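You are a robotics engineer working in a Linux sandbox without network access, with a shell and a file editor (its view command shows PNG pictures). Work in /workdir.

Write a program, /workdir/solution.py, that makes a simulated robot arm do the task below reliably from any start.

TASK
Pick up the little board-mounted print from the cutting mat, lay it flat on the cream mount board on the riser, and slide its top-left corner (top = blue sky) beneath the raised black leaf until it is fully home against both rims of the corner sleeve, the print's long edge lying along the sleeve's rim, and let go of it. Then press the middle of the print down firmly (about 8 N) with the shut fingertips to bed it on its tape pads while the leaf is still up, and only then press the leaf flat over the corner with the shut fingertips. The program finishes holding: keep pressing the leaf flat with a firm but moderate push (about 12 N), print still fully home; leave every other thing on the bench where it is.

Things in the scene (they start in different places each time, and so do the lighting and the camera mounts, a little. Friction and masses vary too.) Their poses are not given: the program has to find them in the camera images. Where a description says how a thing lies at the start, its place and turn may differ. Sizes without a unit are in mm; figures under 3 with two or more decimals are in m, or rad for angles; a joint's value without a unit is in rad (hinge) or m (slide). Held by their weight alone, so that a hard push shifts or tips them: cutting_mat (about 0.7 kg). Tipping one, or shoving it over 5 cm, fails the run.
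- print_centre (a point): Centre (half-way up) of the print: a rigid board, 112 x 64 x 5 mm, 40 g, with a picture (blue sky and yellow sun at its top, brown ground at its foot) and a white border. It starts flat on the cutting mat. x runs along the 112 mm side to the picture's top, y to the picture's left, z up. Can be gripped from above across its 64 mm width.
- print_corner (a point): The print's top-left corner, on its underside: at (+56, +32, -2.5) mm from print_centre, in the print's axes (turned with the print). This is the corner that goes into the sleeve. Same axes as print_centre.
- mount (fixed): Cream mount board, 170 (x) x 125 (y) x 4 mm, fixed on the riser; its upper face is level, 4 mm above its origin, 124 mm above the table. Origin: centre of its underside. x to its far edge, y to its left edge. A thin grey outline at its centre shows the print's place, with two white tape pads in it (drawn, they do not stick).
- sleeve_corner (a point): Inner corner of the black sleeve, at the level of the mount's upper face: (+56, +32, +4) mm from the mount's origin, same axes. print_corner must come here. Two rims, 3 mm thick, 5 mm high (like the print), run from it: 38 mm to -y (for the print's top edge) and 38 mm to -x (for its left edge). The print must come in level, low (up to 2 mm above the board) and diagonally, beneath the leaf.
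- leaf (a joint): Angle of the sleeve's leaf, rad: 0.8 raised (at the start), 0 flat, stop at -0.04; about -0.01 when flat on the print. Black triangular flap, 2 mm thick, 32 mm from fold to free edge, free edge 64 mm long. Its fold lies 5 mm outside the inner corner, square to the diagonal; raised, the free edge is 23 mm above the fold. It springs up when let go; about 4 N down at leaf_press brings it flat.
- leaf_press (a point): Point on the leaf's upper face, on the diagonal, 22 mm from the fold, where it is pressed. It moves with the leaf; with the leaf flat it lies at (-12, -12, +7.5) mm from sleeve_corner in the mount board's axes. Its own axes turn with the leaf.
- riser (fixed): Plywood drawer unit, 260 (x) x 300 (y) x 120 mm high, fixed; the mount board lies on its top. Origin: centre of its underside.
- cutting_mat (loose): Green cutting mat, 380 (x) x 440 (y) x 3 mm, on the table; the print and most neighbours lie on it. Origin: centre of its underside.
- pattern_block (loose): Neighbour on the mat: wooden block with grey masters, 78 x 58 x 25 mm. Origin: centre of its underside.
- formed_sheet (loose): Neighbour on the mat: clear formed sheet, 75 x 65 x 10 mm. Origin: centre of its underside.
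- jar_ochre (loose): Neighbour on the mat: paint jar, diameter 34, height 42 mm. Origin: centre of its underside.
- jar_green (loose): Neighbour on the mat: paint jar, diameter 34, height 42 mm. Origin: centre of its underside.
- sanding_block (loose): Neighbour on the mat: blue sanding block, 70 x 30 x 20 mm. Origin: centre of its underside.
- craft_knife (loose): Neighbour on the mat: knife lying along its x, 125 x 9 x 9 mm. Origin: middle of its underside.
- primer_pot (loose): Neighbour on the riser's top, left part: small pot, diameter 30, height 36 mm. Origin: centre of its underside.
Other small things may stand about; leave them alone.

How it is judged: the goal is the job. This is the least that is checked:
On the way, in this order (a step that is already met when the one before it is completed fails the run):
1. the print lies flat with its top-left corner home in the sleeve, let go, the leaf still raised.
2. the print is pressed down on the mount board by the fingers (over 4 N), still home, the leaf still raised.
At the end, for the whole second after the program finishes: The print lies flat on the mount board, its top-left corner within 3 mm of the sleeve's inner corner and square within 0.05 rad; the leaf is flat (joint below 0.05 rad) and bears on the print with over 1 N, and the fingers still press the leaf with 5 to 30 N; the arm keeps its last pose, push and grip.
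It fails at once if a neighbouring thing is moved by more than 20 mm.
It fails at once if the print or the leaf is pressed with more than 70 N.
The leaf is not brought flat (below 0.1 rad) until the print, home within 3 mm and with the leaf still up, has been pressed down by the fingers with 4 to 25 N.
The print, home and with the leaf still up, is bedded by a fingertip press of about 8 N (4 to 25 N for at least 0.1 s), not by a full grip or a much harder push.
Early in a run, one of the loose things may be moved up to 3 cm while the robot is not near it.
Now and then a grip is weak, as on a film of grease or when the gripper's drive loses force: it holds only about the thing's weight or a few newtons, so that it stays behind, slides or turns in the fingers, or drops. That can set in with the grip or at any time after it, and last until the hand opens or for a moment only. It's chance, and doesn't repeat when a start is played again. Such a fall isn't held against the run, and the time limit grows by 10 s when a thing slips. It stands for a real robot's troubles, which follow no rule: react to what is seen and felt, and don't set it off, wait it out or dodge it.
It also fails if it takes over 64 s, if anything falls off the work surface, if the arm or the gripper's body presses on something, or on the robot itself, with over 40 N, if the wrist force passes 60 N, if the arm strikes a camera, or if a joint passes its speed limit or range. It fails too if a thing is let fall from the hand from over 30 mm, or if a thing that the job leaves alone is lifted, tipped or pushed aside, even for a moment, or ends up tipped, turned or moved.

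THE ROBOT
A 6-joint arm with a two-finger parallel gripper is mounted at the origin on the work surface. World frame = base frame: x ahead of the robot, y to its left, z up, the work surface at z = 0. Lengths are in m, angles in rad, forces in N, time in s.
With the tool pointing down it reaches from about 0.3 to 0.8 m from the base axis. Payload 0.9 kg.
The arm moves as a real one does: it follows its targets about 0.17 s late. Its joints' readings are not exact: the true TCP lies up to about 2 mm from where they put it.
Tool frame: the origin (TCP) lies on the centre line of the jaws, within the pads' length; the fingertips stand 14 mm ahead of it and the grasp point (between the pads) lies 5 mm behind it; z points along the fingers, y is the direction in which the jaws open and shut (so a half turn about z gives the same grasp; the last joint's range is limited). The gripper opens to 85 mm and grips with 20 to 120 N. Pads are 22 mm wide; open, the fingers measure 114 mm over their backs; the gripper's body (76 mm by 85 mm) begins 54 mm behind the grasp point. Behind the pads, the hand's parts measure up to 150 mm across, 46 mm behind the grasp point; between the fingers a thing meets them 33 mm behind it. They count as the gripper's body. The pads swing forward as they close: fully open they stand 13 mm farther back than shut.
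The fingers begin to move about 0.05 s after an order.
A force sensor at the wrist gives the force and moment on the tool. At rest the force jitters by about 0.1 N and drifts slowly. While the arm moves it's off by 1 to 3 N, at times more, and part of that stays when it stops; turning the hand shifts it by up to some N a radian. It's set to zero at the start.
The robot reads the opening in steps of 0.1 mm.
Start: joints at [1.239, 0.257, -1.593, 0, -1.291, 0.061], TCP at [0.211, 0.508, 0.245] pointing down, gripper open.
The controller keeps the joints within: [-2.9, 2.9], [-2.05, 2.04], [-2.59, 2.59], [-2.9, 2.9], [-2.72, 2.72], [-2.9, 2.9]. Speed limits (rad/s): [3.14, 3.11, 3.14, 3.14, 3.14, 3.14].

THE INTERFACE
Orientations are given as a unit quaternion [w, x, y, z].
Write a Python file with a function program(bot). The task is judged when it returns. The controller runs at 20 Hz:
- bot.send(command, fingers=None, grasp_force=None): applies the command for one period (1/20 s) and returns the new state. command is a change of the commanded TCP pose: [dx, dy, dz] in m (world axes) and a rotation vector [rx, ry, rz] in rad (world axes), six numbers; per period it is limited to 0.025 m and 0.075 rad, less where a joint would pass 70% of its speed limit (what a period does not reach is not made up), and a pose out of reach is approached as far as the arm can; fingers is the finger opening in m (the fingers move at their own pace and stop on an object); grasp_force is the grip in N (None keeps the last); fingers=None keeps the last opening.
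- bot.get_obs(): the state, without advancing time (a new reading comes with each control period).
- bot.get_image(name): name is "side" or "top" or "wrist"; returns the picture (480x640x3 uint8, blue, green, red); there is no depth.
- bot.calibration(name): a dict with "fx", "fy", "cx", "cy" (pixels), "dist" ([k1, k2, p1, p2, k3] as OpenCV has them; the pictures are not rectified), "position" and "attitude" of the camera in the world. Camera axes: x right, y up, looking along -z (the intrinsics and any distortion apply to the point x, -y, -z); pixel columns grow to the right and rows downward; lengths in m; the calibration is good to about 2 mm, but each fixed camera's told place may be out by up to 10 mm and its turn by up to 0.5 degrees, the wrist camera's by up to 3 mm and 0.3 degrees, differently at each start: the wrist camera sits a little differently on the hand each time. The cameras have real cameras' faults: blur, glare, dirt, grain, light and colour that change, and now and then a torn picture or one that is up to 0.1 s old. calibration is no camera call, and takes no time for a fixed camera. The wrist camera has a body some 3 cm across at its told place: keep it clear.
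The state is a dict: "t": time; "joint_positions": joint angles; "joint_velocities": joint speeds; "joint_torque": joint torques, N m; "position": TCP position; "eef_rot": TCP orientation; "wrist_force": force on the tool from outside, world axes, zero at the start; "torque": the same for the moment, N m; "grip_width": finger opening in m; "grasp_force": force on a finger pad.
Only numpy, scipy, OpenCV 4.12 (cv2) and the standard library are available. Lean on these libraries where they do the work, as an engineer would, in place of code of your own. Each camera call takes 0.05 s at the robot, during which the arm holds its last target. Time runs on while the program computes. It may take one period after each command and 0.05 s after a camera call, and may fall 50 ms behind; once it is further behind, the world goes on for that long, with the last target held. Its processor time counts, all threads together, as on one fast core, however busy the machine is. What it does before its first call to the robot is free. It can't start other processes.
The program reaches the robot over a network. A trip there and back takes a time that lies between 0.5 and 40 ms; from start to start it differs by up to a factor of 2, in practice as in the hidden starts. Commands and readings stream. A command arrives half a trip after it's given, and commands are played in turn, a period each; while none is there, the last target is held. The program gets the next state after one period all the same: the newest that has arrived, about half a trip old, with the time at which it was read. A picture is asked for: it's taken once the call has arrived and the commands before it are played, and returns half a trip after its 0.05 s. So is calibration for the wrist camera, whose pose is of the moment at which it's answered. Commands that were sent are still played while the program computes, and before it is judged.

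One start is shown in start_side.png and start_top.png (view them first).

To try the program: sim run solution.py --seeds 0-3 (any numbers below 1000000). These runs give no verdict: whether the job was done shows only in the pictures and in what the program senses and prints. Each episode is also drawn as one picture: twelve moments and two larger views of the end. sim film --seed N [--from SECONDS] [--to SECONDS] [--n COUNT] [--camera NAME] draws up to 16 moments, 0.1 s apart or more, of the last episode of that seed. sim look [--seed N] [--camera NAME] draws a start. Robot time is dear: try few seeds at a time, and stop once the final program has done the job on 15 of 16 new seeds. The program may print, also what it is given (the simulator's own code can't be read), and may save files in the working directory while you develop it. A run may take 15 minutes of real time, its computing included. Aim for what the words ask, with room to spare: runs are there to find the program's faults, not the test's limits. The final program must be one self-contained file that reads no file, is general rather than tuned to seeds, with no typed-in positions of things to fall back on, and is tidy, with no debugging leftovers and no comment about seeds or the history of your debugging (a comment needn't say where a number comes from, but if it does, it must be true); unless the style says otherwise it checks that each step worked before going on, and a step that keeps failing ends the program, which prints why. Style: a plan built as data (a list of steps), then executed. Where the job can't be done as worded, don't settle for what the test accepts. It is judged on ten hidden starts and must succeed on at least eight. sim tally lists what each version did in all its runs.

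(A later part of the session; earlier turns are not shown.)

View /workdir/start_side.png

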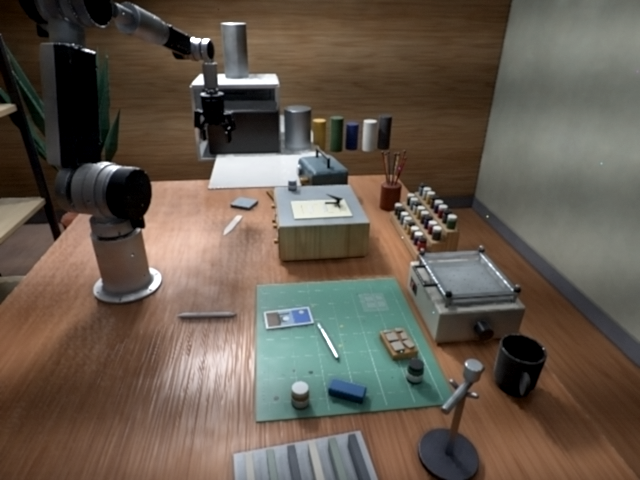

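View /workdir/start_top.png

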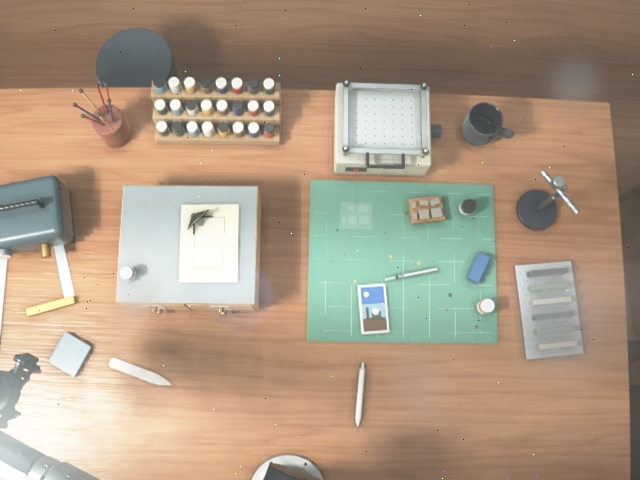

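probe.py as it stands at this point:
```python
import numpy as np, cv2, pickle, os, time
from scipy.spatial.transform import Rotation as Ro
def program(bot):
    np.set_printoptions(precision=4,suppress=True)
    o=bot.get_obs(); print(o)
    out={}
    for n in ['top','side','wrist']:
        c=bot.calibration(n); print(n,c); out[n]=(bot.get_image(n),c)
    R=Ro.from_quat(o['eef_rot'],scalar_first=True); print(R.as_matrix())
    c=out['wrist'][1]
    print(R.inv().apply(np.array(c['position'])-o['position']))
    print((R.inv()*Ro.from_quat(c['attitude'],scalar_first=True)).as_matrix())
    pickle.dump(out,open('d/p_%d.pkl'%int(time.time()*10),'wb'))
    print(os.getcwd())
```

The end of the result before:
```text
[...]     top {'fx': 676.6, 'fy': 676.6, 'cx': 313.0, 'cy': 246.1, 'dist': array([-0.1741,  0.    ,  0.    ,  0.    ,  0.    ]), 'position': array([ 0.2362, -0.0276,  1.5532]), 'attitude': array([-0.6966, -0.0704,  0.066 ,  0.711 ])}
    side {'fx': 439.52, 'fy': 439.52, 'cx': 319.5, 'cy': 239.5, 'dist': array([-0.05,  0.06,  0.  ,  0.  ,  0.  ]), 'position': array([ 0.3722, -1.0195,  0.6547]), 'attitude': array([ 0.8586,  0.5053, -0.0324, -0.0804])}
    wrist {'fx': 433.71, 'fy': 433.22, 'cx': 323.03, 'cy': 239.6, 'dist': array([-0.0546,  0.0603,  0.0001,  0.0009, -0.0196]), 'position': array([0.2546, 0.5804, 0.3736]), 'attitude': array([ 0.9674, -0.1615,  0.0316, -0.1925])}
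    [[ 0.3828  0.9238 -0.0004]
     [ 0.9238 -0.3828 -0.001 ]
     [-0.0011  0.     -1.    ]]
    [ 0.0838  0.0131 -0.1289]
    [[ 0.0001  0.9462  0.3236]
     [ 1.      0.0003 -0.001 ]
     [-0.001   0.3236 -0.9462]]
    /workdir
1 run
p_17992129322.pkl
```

```bash
cd /workdir; mkdir -p looks; for s in $(seq 10 49); do p=$(sim look --seed $s --camera top | awk '{print $2}'); cp $p looks/top_$s.png; done; python3 -c "
import cv2,numpy as np
I=[cv2.imread(f'looks/top_{i}.png')[150:360,90:520] for i in range(10,50)]
cv2.imwrite('m.png',np.vstack([np.hstack(I[i:i+5]) for i in range(0,40,5)]))"
```

View /workdir/m.png

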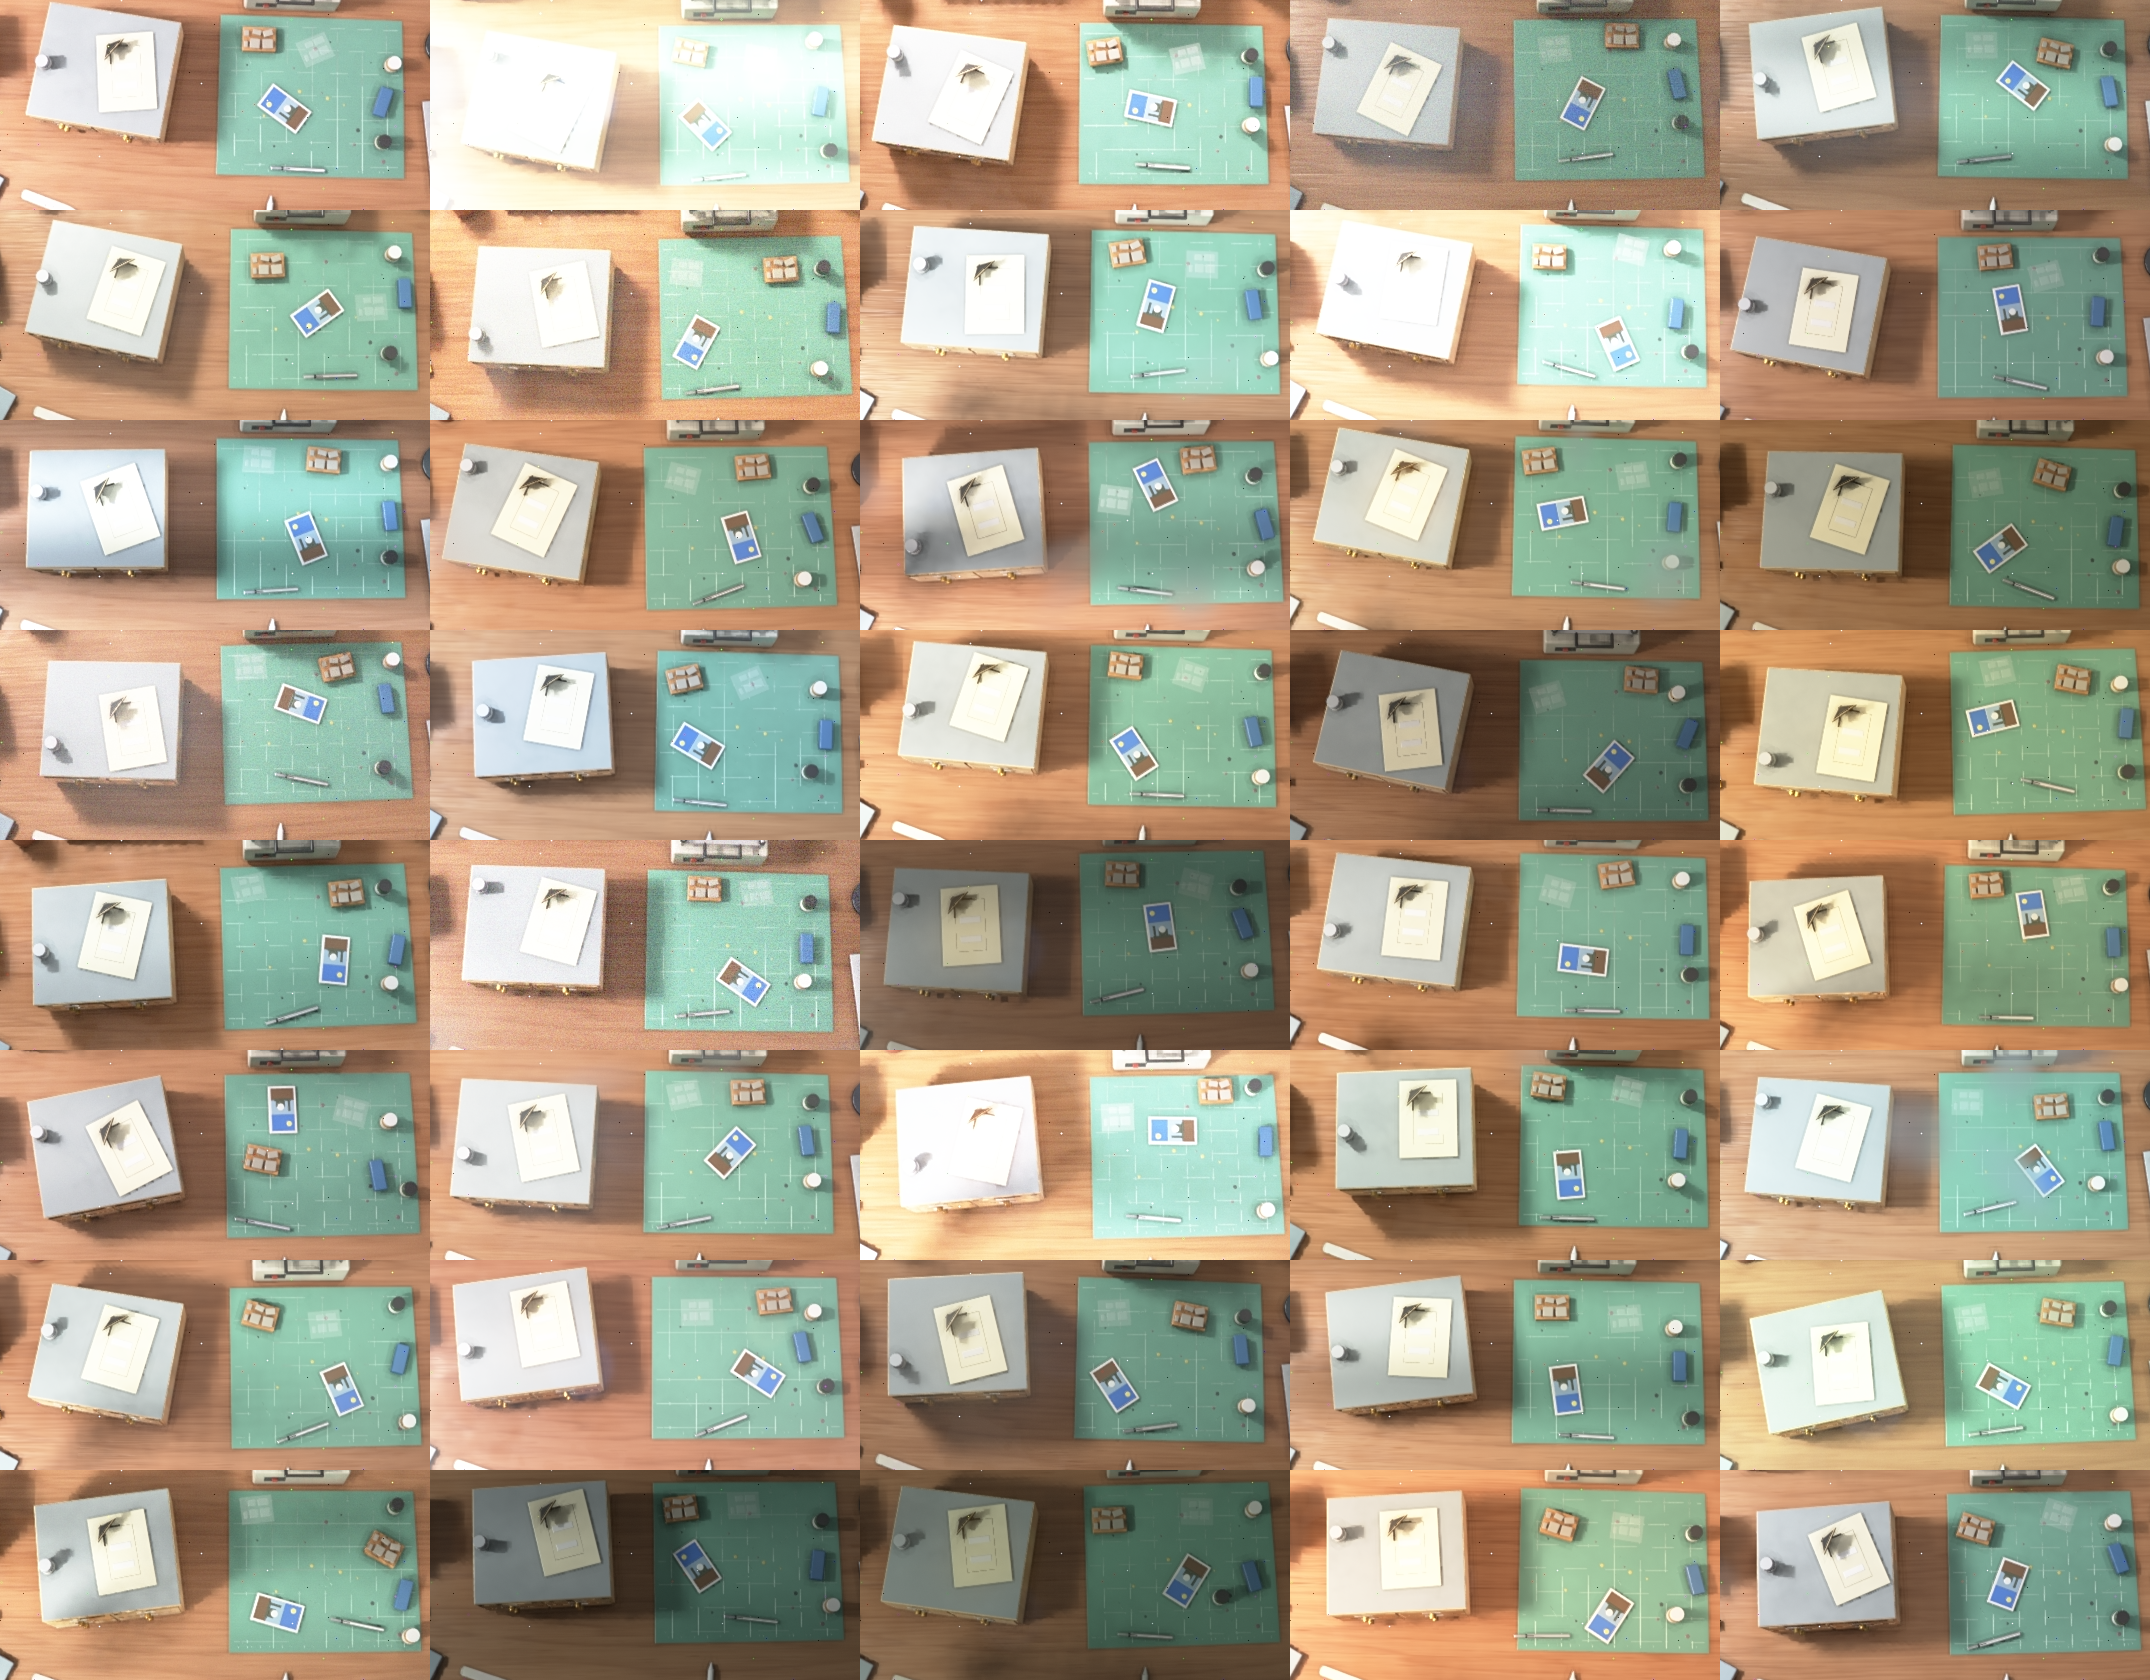

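```bash
cd /workdir; cat > lib.py <<'E'
import numpy as np, cv2, pickle, time
from scipy.spatial.transform import Rotation as Ro
class Cam:
    def __init__(s,c):
        s.K=np.array([[c['fx'],0,c['cx']],[0,c['fy'],c['cy']],[0,0,1.]]); s.d=np.array(c['dist'],float)
        s.p=np.array(c['position']); s.R=Ro.from_quat(c['attitude'],scalar_first=True).as_matrix()@np.diag([1,-1,-1.])
    def proj(s,P):
        Q=(np.asarray(P,float)-s.p)@s.R; x=Q[...,0]/Q[...,2]; y=Q[...,1]/Q[...,2]; r=x*x+y*y
        k1,k2,p1,p2,k3=s.d; f=1+r*(k1+r*(k2+r*k3))
        return np.stack([s.K[0,0]*(x*f+2*p1*x*y+p2*(r+2*x*x))+s.K[0,2], s.K[1,1]*(y*f+p1*(r+2*y*y)+2*p2*x*y)+s.K[1,2]],-1)
    def back(s,uv,z):
        n=cv2.undistortPoints(np.array([[uv]],float),s.K,s.d)[0,0]; d=s.R@[n[0],n[1],1]
        return s.p+d*(z-s.p[2])/d[2]
def ortho(img,cam,c,yaw,z,hx,hy,res):
    xs=np.arange(hx,-hx-1e-9,-res); ys=np.arange(hy,-hy-1e-9,-res)
    X,Y=np.meshgrid(xs,ys,indexing='ij'); cs,sn=np.cos(yaw),np.sin(yaw)
    uv=cam.proj(np.stack([c[0]+cs*X-sn*Y,c[1]+sn*X+cs*Y,np.full_like(X,z)],-1)).astype('f4')
    return cv2.remap(img,uv[...,0],uv[...,1],cv2.INTER_CUBIC)
E
python3 -c "
from lib import *
import glob
o=pickle.load(open(glob.glob('d/p_*')[0],'rb')); c=Cam(o['top'][1])
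print(c.back((204,241),.124),c.back((345,272),.008))
print(c.back((90+548-430,150+100),.124),c.back((90+705-430,150+127),.008))
for p in [(310,175),(500,335),(110,170),(265,320)]: print(c.back(p,0),c.back(p,.12))
"
```

```text
[0.53219532 0.21478666 0.124     ] [ 0.47606154 -0.0935248   0.008     ]
[0.51213957 0.2058223  0.124     ] [ 0.46337938 -0.13938207  0.008     ]
[ 0.7136563  -0.01700405  0.        ] [ 0.67676814 -0.01782028  0.12      ]
[ 0.32143366 -0.44917368  0.        ] [ 0.31484796 -0.41660121  0.12      ]
[0.74024195 0.47163671 0.        ] [0.70129982 0.43306891 0.12      ]
[0.36948285 0.09293398 0.        ] [0.35918496 0.08362412 0.12      ]
```

```bash
cd /workdir; cat lib.py > probe.py; cat >> probe.py <<'E'
def down(yaw): return Ro.from_matrix([[np.cos(yaw),np.sin(yaw),0],[np.sin(yaw),-np.cos(yaw),0],[0,0,-1]])
def program(bot):
    np.set_printoptions(precision=4,suppress=True)
    s1=abs(bot.calibration('top')['position'][0]-0.2362)<1e-4
    M,my,P,py=((.532,.215),.08,(.476,-.0935),-2.13) if s1 else ((.512,.206),-.4,(.463,-.139),-2.36)
    o=bot.get_obs(); S=dict(p=o['position'].copy(),R=Ro.from_quat(o['eef_rot'],scalar_first=True)); log=[]; shots={}
    def step(p,R,f=None):
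        o=bot.send(np.r_[p-S['p'],(R*S['R'].inv()).as_rotvec()],fingers=f); S['p']=np.array(p);S['R']=R; log.append((S['p'],o)); return o
    def move(p,yaw,v=.3):
        p=np.array(p);p0,R0=S['p'],S['R']; rv=(down(yaw)*R0.inv()).as_rotvec()
        n=int(max(np.linalg.norm(p-p0)/v,np.linalg.norm(rv)/.9,.3)*1.5*20)
        for i in range(1,n+1):
            u=i/n;u=u*u*(3-2*u); step(p0+u*(p-p0),Ro.from_rotvec(u*rv)*R0)
        for i in range(8): o=step(S['p'],S['R'])
        print('move',o['t'],o['position']-p,o['wrist_force'],o['joint_positions'])
    def shot(n):
        shots[n]=(bot.get_image('wrist'),bot.calibration('wrist'),bot.get_obs())
    def touch(f):
        for i in range(14): o=step(S['p'],S['R'],f)
        f0=o['wrist_force']
        for i in range(200):
            o=step(S['p']-[0,0,.0004],S['R'])
            if o['wrist_force'][2]-f0[2]>3: break
        for i in range(10): o=step(S['p'],S['R'])
        print('touch',f,o['grip_width'],S['p'],o['position'],o['wrist_force']-f0)
    for n in ['top','side']: shots[n]=(bot.get_image(n),bot.calibration(n),o)
    move([*M,.25],my); shot('m250')
    move([*M,.19],my); shot('m190')
    move([*M,.15],my); shot('m150')
    if s1:
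        for f,z in ((0,.146),(.064,.140),(.074,.137)):
            c=np.array(M)-[.03,0]
            move([*c,.15],my); step(S['p'],S['R'],f); move([*c,z],my); touch(f); shot('t%g'%f)
    move([*M,.22],my); step(S['p'],S['R'],.085)
    move([*P,.22],-1.); move([*P,.14],py); shot('p140'); move([*P,.07],py); shot('p70')
    pickle.dump((shots,log),open('d/s%d.pkl'%(1 if s1 else 11),'wb'))
E
sim run probe.py --seeds 1; sim run probe.py --seeds 11
python3 -c "
from lib import *
I=[]
for s in (1,11):
    sh,_=pickle.load(open(f'd/s{s}.pkl','rb')); I+=[sh[k][0] for k in ('m250','m190','m150','p140','p70','side')]
cv2.imwrite('m.png',np.vstack([np.hstack(I[i:i+3]) for i in range(0,12,3)]))"
```

View /workdir/m.png

```text
seed 1: ran (25.65 s)
  peaks (forces smoothed over 0.04 s; joint_speed as a share of its limit): {'wrist_N': 13.57, 'joint_speed': 0.28}
  printed:
    move 2.6917 [-0.0003  0.0009  0.0007] [-4.7672 -0.1563 -0.1274] [ 0.4437  0.3088 -1.5163  0.0001 -1.3149  0.3626]
    move 3.65 [0.0004 0.0004 0.0015] [-4.3091 -0.1275 -0.2822] [ 0.4427  0.3545 -1.5915 -0.0004 -1.1939  0.3628]
    move 4.6083 [0.0002 0.0003 0.001 ] [-4.5989 -0.4479 -0.0535] [ 0.4427  0.3943 -1.6333 -0.0004 -1.1126  0.3628]
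    move 5.5667 [0.0003 0.0002 0.0003] [-4.2389 -0.2594  0.215 ] [ 0.4659  0.3349 -1.7153 -0.0004 -1.0907  0.3863]
    move 6.4667 [0.0002 0.0003 0.0012] [-4.703  -0.2417 -0.1062] [ 0.4662  0.3373 -1.7196 -0.0004 -1.0824  0.3864]
    touch 0 0.0 [0.502  0.215  0.1352] [0.5021 0.2153 0.1375] [-5.0565 -0.4989 12.8055]
    move 9.9667 [-0.0001  0.0001 -0.0002] [-4.9329 -0.4286 -0.3946] [ 0.4662  0.3348 -1.7168 -0.0006 -1.0898  0.3864]
    move 10.8667 [0.0004 0.0004 0.0011] [-4.4923 -0.2962  0.139 ] [ 0.4662  0.3451 -1.7243 -0.0006 -1.0704  0.3864]
    touch 0.064 0.064 [0.502  0.215  0.1292] [0.5022 0.2153 0.1314] [-3.826  -1.1631 12.4283]
    move 14.375 [-0.0001  0.0001 -0.0002] [-4.7195 -0.2704 -0.0241] [ 0.4662  0.3347 -1.7167 -0.0006 -1.0898  0.3868]
    move 15.275 [0.0003 0.0003 0.0011] [-4.6483 -0.3448 -0.0457] [ 0.4662  0.3486 -1.727  -0.0006 -1.0643  0.3865]
    touch 0.074 0.073984 [0.502  0.215  0.1262] [0.5022 0.2152 0.1285] [-4.0196 -1.1065 13.0396]
    move 18.7833 [-0.0011  0.0008 -0.0025] [-4.9338 -0.0572  0.0575] [ 0.4445  0.3327 -1.5603 -0.0006 -1.2508  0.3629]
    move 21.0333 [0.0002 0.0009 0.001 ] [-7.0225  3.6597 -0.1862] [-0.123   0.123  -1.8066 -0.0006 -1.2106  0.8759]
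    move 23.2833 [0.0002 0.0004 0.0009] [-4.6721  7.8768  0.3758] [-0.124   0.212  -1.8951 -0.0006 -1.0342  2.0058]
    move 24.2417 [0.0005 0.0003 0.0015] [-4.7296  7.5936  0.3382] [-0.124   0.3161 -1.9452 -0.0011 -0.8797  2.0068]
seed 1 drawn, picture: /workdir/pics/film_2_1.png
1 run
seed 11: ran (13.14 s)
  peaks (forces smoothed over 0.04 s; joint_speed as a share of its limit): {'wrist_N': 1.48, 'joint_speed': 0.28}
  printed:
    move 3.1333 [-0.0002  0.0007  0.0006] [-1.6101  2.1647  0.1389] [ 0.4445  0.2576 -1.5809 -0.0006 -1.3021  0.8437]
    move 4.0833 [0.0004 0.0004 0.0015] [-1.6124  1.9454  0.3463] [ 0.4437  0.3049 -1.6564 -0.001  -1.1788  0.844 ]
    move 5.0333 [0.0002 0.0003 0.001 ] [-1.4579  2.0884  0.2363] [ 0.4437  0.3463 -1.6984 -0.001  -1.0957  0.8441]
    move 5.9833 [-0.0003  0.     -0.0013] [-1.5695  1.9086  0.054 ] [ 0.4437  0.2816 -1.6233 -0.001  -1.2381  0.8441]
    move 8.1333 [-0.0002  0.0009  0.0007] [-0.9209  3.0423  0.1505] [-0.2204  0.1188 -1.812  -0.001  -1.2104  0.7789]
    move 10.7833 [0.0005 0.0002 0.0009] [ 1.3658  3.003  -0.0038] [-0.2215  0.2089 -1.8989 -0.001  -1.0335  2.1384]
    move 11.7333 [0.0005 0.0003 0.0015] [1.4604 3.3107 0.2251] [-0.2215  0.3127 -1.9498 -0.001  -0.8786  2.1392]
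seed 11 drawn, picture: /workdir/pics/film_3_11.png
1 run
```

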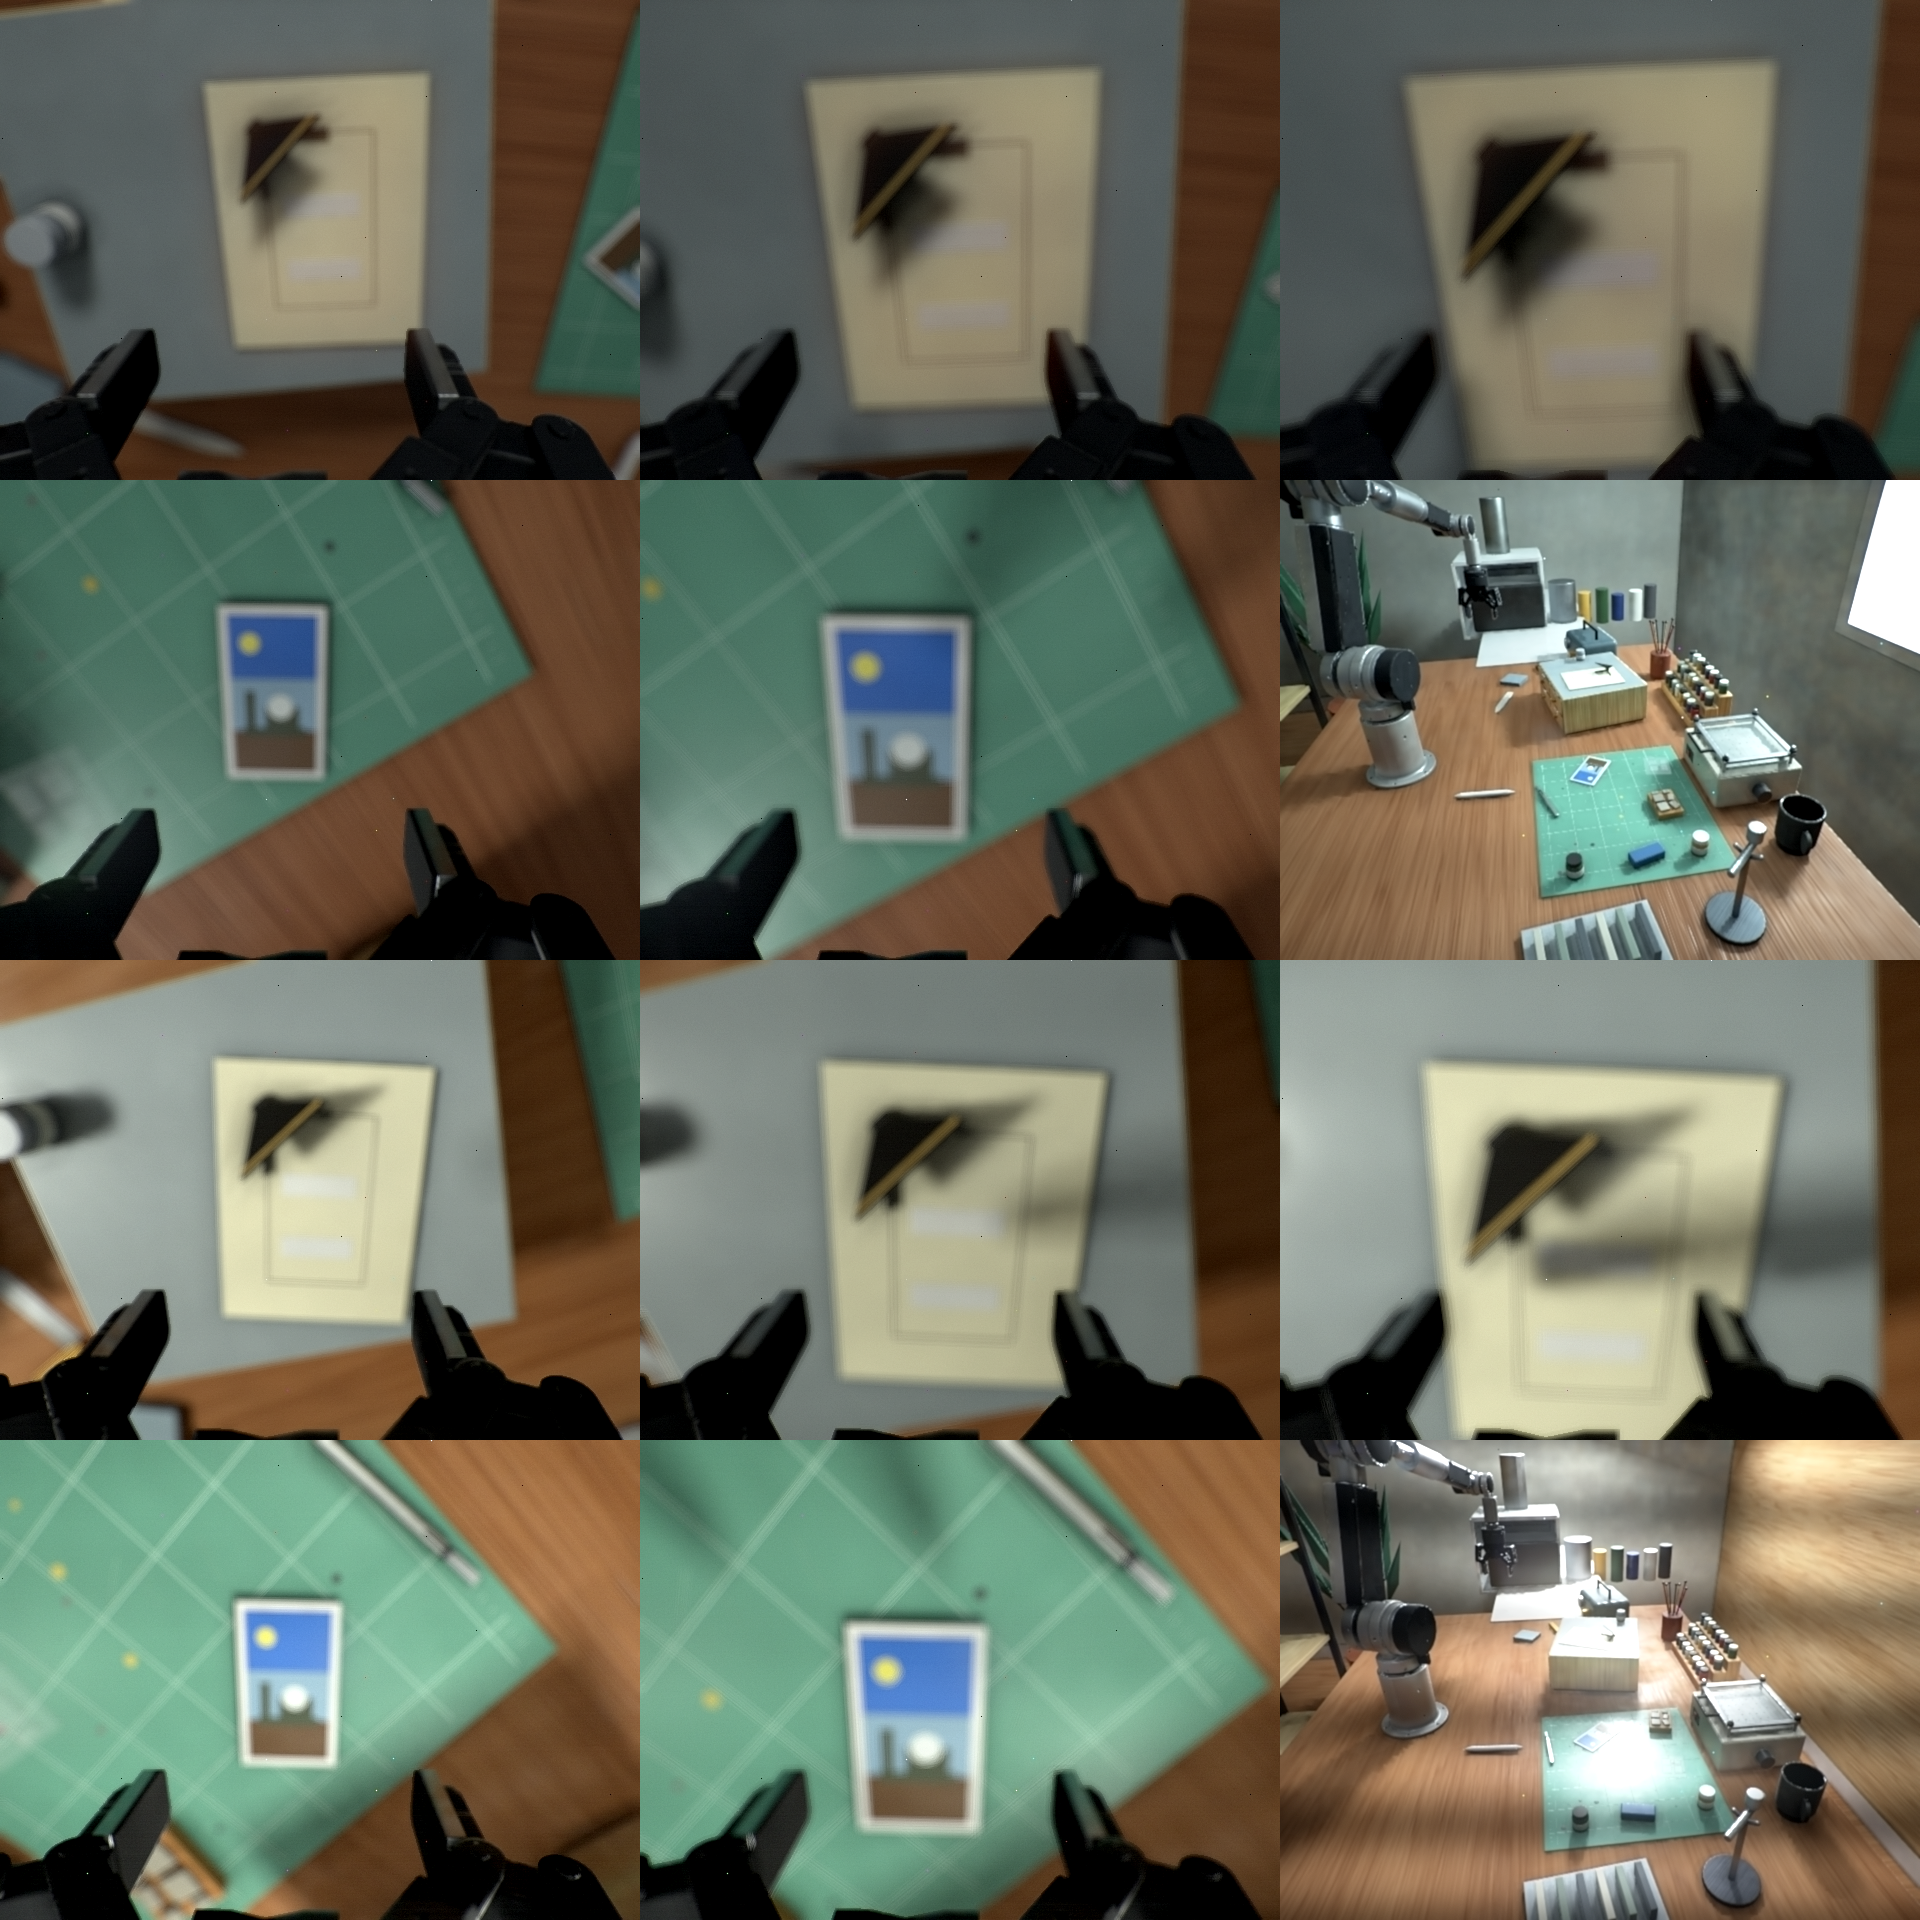

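```bash
cd /workdir; python3 -c "
from lib import *
np.set_printoptions(precision=2,suppress=True,linewidth=150)
sh,log=pickle.load(open('d/s1.pkl','rb'))
for p,o in log:
    if 2.6<o['t']<3.7 or 6.4<o['t']<10: print('%.3f'%o['t'],p*1e3,(o['position']-p)*1e3,o['wrist_force'],o['torque'],'%.1f'%(o['grip_width']*1e3))
I=[]
for s,P,py in ((1,(.476,-.0935),-2.13),(11,(.463,-.139),-2.36)):
    sh,_=pickle.load(open(f'd/s{s}.pkl','rb'))
    for k in('p140','p70'): I.append(ortho(sh[k][0],Cam(sh[k][1]),P,py,.008,.08,.05,.0002))
    im,c,o=sh['p70']; R=Ro.from_quat(o['eef_rot'],scalar_first=True);print((R.inv().apply(np.array(c['position'])-o['position']))*1e3, R.inv().apply(Cam(c).R[:,2]))
cv2.imwrite('m.png',np.hstack(I))
"
```

View /workdir/m.png

```text
2.642 [532. 215. 250.] [-0.44  0.91  0.71] [-4.66 -0.03 -0.05] [ 0.    0.02 -0.02] 85.4
2.692 [532. 215. 250.] [-0.34  0.88  0.73] [-4.77 -0.16 -0.13] [ 0.    0.03 -0.02] 85.4
2.850 [532.   215.   247.94] [-0.14  0.7   2.7 ] [-4.72 -0.08 -0.11] [ 0.    0.03 -0.02] 85.4
2.900 [532.   215.   242.43] [-0.11  0.63  8.14] [-4.91 -0.05 -0.18] [-0.    0.02 -0.01] 85.4
2.950 [532.   215.   234.44] [-0.08  0.56 15.88] [-5.15 -0.2   0.08] [ 0.    0.02 -0.02] 85.4
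3.000 [532.   215.   224.98] [ 0.51  0.79 24.47] [-5.32 -0.5   0.97] [-0.    0.05 -0.01] 85.4
3.050 [532.   215.   215.02] [ 1.51  1.21 31.08] [-4.39 -0.9   0.73] [-0.    0.   -0.02] 85.4
3.100 [532.   215.   205.56] [ 1.61  1.24 34.32] [-4.54 -0.48  0.55] [-0.01  0.02 -0.02] 85.4
3.150 [532.   215.   197.57] [ 1.27  1.04 34.07] [-4.3  -0.19  0.86] [-0.    0.03 -0.03] 85.4
3.200 [532.   215.   192.06] [ 0.9   0.84 30.64] [-3.62 -0.38 -0.91] [-0.    0.02 -0.02] 85.4
3.250 [532. 215. 190.] [ 0.66  0.71 23.95] [-4.08  0.42 -1.09] [ 0.    0.02 -0.02] 85.4
3.300 [532. 215. 190.] [ 0.43  0.6  16.14] [-4.62  0.07 -0.91] [-0.01  0.01 -0.01] 85.4
3.350 [532. 215. 190.] [0.18 0.46 9.92] [-5.31 -0.83 -1.11] [ 0.    0.03 -0.02] 85.4
3.400 [532. 215. 190.] [-0.02  0.35  5.78] [-4.45 -0.72 -0.44] [ 0.    0.03 -0.04] 85.4
3.450 [532. 215. 190.] [-0.02  0.35  3.48] [-4.61 -0.18  0.  ] [-0.01  0.01 -0.04] 85.4
3.500 [532. 215. 190.] [0.16 0.31 2.41] [-4.5  -0.15 -0.36] [-0.01  0.02 -0.03] 85.4
3.550 [532. 215. 190.] [0.31 0.34 1.97] [-4.26  0.06 -0.31] [-0.    0.01 -0.01] 85.4
3.600 [532. 215. 190.] [0.38 0.38 1.7 ] [-4.23 -0.08 -0.33] [-0.01  0.02 -0.02] 85.4
3.650 [532. 215. 190.] [0.39 0.39 1.5 ] [-4.31 -0.13 -0.28] [-0.    0.01 -0.  ] 85.4
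6.417 [502. 215. 146.] [0.3  0.37 1.54] [-4.81 -0.19  0.16] [-0.01  0.03 -0.01] 0.0
6.467 [502. 215. 146.] [0.24 0.34 1.24] [-4.7  -0.24 -0.11] [ 0.01  0.03 -0.02] 0.0
6.517 [502. 215. 146.] [0.19 0.31 1.02] [-4.63 -0.42  0.03] [-0.01  0.02 -0.01] 0.0
6.567 [502. 215. 146.] [0.17 0.3  0.89] [-4.53 -0.13  0.03] [-0.01  0.01 -0.01] 0.0
6.617 [502. 215. 146.] [0.16 0.29 0.79] [-4.51 -0.22 -0.01] [ 0.    0.03 -0.02] 0.0
6.667 [502. 215. 146.] [0.14 0.28 0.72] [-4.52 -0.28  0.21] [ 0.    0.02 -0.01] 0.0
6.717 [502. 215. 146.] [0.13 0.28 0.68] [-4.55 -0.33  0.13] [-0.    0.02 -0.02] 0.0
6.767 [502. 215. 146.] [0.12 0.28 0.64] [-4.48 -0.28  0.19] [-0.    0.03 -0.01] 0.0
6.817 [502. 215. 146.] [0.13 0.28 0.62] [-4.45 -0.2   0.  ] [ 0.01  0.02 -0.02] 0.0
6.867 [502. 215. 146.] [0.12 0.27 0.59] [-4.42 -0.15  0.09] [ 0.01  0.03 -0.02] 0.0
6.917 [502. 215. 146.] [0.11 0.27 0.58] [-4.52 -0.15  0.04] [-0.01  0.04 -0.02] 0.0
6.967 [502. 215. 146.] [0.12 0.26 0.58] [-4.41 -0.18  0.19] [-0.01  0.02 -0.02] 0.0
7.017 [502. 215. 146.] [0.11 0.26 0.56] [-4.36 -0.18  0.16] [-0.01  0.02 -0.02] 0.0
7.067 [502. 215. 146.] [0.1  0.27 0.55] [-4.38 -0.18  0.08] [-0.    0.03 -0.03] 0.0
7.117 [502. 215. 146.] [0.11 0.27 0.56] [-4.5  -0.17  0.16] [-0.    0.03 -0.02] 0.0
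7.167 [502. 215. 146.] [0.1  0.27 0.55] [-4.42 -0.24  0.1 ] [-0.    0.03 -0.02] 0.0
7.217 [502.  215.  145.6] [0.11 0.27 0.95] [-4.4  -0.09  0.16] [ 0.    0.02 -0.02] 0.0
7.267 [502.  215.  145.2] [0.11 0.27 1.33] [-4.39 -0.26  0.16] [ 0.    0.03 -0.01] 0.0
7.317 [502.  215.  144.8] [0.14 0.28 1.68] [-4.56 -0.37  0.24] [-0.    0.03 -0.02] 0.0
7.367 [502.  215.  144.4] [0.26 0.34 1.93] [-4.58 -0.33  0.46] [-0.    0.   -0.02] 0.0
7.417 [502. 215. 144.] [0.18 0.3  1.97] [-4.61 -0.38  0.13] [-0.    0.02 -0.03] 0.0
7.467 [502.  215.  143.6] [0.11 0.28 1.97] [-4.57 -0.43  0.33] [ 0.    0.03 -0.02] 0.0
7.517 [502.  215.  143.2] [0.08 0.26 1.96] [-4.82 -0.26  0.29] [ 0.    0.02 -0.02] 0.0
7.567 [502.  215.  142.8] [0.08 0.26 1.97] [-4.87 -0.34  0.1 ] [-0.    0.02 -0.03] 0.0
7.617 [502.  215.  142.4] [0.09 0.27 1.98] [-4.81 -0.23 -0.06] [-0.    0.02 -0.  ] 0.0
7.667 [502. 215. 142.] [0.09 0.26 1.99] [-4.54 -0.66  0.11] [ 0.    0.03 -0.02] 0.0
7.717 [502.  215.  141.6] [0.09 0.26 2.  ] [-4.42 -0.3   0.35] [-0.01  0.02 -0.01] 0.0
7.767 [502.  215.  141.2] [0.09 0.27 2.01] [-4.4  -0.48  0.52] [-0.01  0.04 -0.02] 0.0
7.817 [502.  215.  140.8] [0.1  0.26 2.02] [-4.64 -0.28  0.66] [ 0.    0.02 -0.02] 0.0
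7.867 [502.  215.  140.4] [0.1  0.26 2.03] [-4.58 -0.3   0.2 ] [-0.    0.01 -0.02] 0.0
7.917 [502. 215. 140.] [0.11 0.26 2.04] [-4.71 -0.53  0.3 ] [-0.01  0.03 -0.  ] 0.0
7.967 [502.  215.  139.6] [0.1  0.27 2.02] [-4.2  -0.44  0.3 ] [ 0.    0.01 -0.02] 0.0
8.017 [502.  215.  139.2] [0.11 0.27 2.03] [-4.41 -0.31  0.49] [-0.01 -0.   -0.03] 0.0
8.067 [502.  215.  138.8] [0.1  0.28 2.03] [-4.68 -0.06  0.28] [-0.    0.03 -0.02] 0.0
8.117 [502.  215.  138.4] [0.1  0.27 2.03] [-4.46 -0.3   0.44] [-0.01 -0.   -0.01] 0.0
8.167 [502. 215. 138.] [0.1  0.28 2.03] [-4.32 -0.36  0.31] [-0.02  0.02 -0.03] 0.0
8.217 [502.  215.  137.6] [0.11 0.27 2.04] [-4.39 -0.07 -0.01] [-0.    0.02 -0.02] 0.0
8.267 [502.  215.  137.2] [0.11 0.27 2.04] [-4.71 -0.26  0.16] [-0.02  0.03 -0.03] 0.0
8.317 [502.  215.  136.8] [0.11 0.27 2.04] [-4.74 -0.46  0.22] [-0.01  0.02 -0.03] 0.0
8.367 [502.  215.  136.4] [0.1  0.27 2.03] [-4.76 -0.44  0.45] [-0.    0.02 -0.03] 0.0
8.417 [502. 215. 136.] [0.11 0.28 2.05] [-4.56 -0.31  0.44] [ 0.    0.02 -0.02] 0.0
8.467 [502.  215.  135.6] [0.11 0.28 2.04] [-4.61 -0.33  0.07] [ 0.01  0.02 -0.01] 0.0
8.517 [502.  215.  135.2] [0.13 0.26 2.28] [-7.39 -0.02  8.34] [ 0.05  0.57 -0.02] 0.0
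8.567 [502.  215.  135.2] [0.13 0.25 2.28] [-7.27 -0.08  8.03] [ 0.03  0.52 -0.03] 0.0
8.617 [502.  215.  135.2] [0.13 0.26 2.28] [-8.01 -0.36  8.57] [-0.01  0.66 -0.02] 0.0
8.667 [502.  215.  135.2] [0.13 0.27 2.27] [-8.37 -0.34  9.88] [-0.03  0.72 -0.02] 0.0
8.717 [502.  215.  135.2] [0.14 0.27 2.26] [-8.97 -0.54 12.54] [-0.05  0.85 -0.02] 0.0
8.767 [502.  215.  135.2] [0.14 0.27 2.25] [-8.88 -0.62 12.59] [-0.05  0.86 -0.02] 0.0
8.817 [502.  215.  135.2] [0.14 0.26 2.25] [-8.99 -0.62 12.61] [-0.04  0.85 -0.02] 0.0
8.867 [502.  215.  135.2] [0.14 0.27 2.25] [-9.52 -0.76 12.96] [-0.09  0.94 -0.02] 0.0
8.917 [502.  215.  135.2] [0.15 0.27 2.26] [-9.53 -0.71 12.89] [-0.1   0.95 -0.01] 0.0
8.967 [502.  215.  135.2] [0.14 0.27 2.26] [-9.45 -0.75 12.96] [-0.09  0.96 -0.02] 0.0
9.017 [502.  215.  135.2] [0.14 0.27 2.25] [-9.47 -0.74 12.91] [-0.09  0.95 -0.01] 0.0
9.167 [502.   215.   135.71] [0.14 0.28 1.75] [-9.54 -0.81 12.89] [-0.09  0.96 -0.03] 0.0
9.217 [502.   215.   137.07] [0.14 0.27 0.39] [-9.45 -0.74 12.92] [-0.09  0.96 -0.02] 0.0
9.267 [502.   215.   139.04] [ 0.14  0.27 -1.58] [-9.41 -0.7  12.92] [-0.1   0.95 -0.02] 0.0
9.317 [502.   215.   141.37] [ 0.14  0.27 -3.92] [-9.52 -0.7  12.88] [-0.09  0.95 -0.02] 0.0
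9.367 [502.   215.   143.83] [ 0.14  0.28 -6.38] [-9.33 -0.73 12.9 ] [-0.08  0.95 -0.02] 0.0
9.417 [502.   215.   146.16] [ 0.11  0.26 -8.69] [-5.47  0.89 10.11] [ 0.21  0.17 -0.02] 0.0
9.467 [502.   215.   148.13] [ -0.08   0.13 -10.61] [-3.28  0.59  0.52] [ 0.09 -0.16 -0.02] -0.0
9.517 [502.   215.   149.49] [ -1.52  -0.58 -11.52] [-5.02 -0.32 -0.37] [-0.02  0.04 -0.02] 0.0
9.567 [502. 215. 150.] [ -2.17  -0.91 -10.43] [-4.68 -0.11 -0.07] [-0.    0.05 -0.01] 0.0
9.617 [502. 215. 150.] [-1.8  -0.73 -7.89] [-4.95 -0.29  0.27] [-0.    0.03 -0.  ] 0.0
9.667 [502. 215. 150.] [-1.17 -0.41 -5.27] [-4.12 -0.52  0.16] [ 0.01  0.01 -0.03] 0.0
9.717 [502. 215. 150.] [-0.68 -0.15 -3.24] [-4.45 -0.26  0.37] [ 0.01  0.03 -0.01] 0.0
9.767 [502. 215. 150.] [-0.4  -0.01 -1.9 ] [-4.67 -0.27  0.56] [-0.    0.02 -0.03] 0.0
9.817 [502. 215. 150.] [-0.27  0.05 -1.13] [-4.6  -0.41  0.34] [-0.01  0.03 -0.03] 0.0
9.867 [502. 215. 150.] [-0.21  0.08 -0.68] [-4.68 -0.46 -0.06] [ 0.    0.03 -0.03] 0.0
9.917 [502. 215. 150.] [-0.17  0.09 -0.41] [-4.96 -0.35 -0.23] [ 0.01  0.02 -0.01] 0.0
9.967 [502. 215. 150.] [-0.13  0.12 -0.21] [-4.93 -0.43 -0.39] [-0.01  0.03 -0.02] 0.0
[  83.78   13.08 -128.94] [-0.32  0.    0.95]
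[  83.79   13.08 -128.94] [-0.32  0.    0.95]
```

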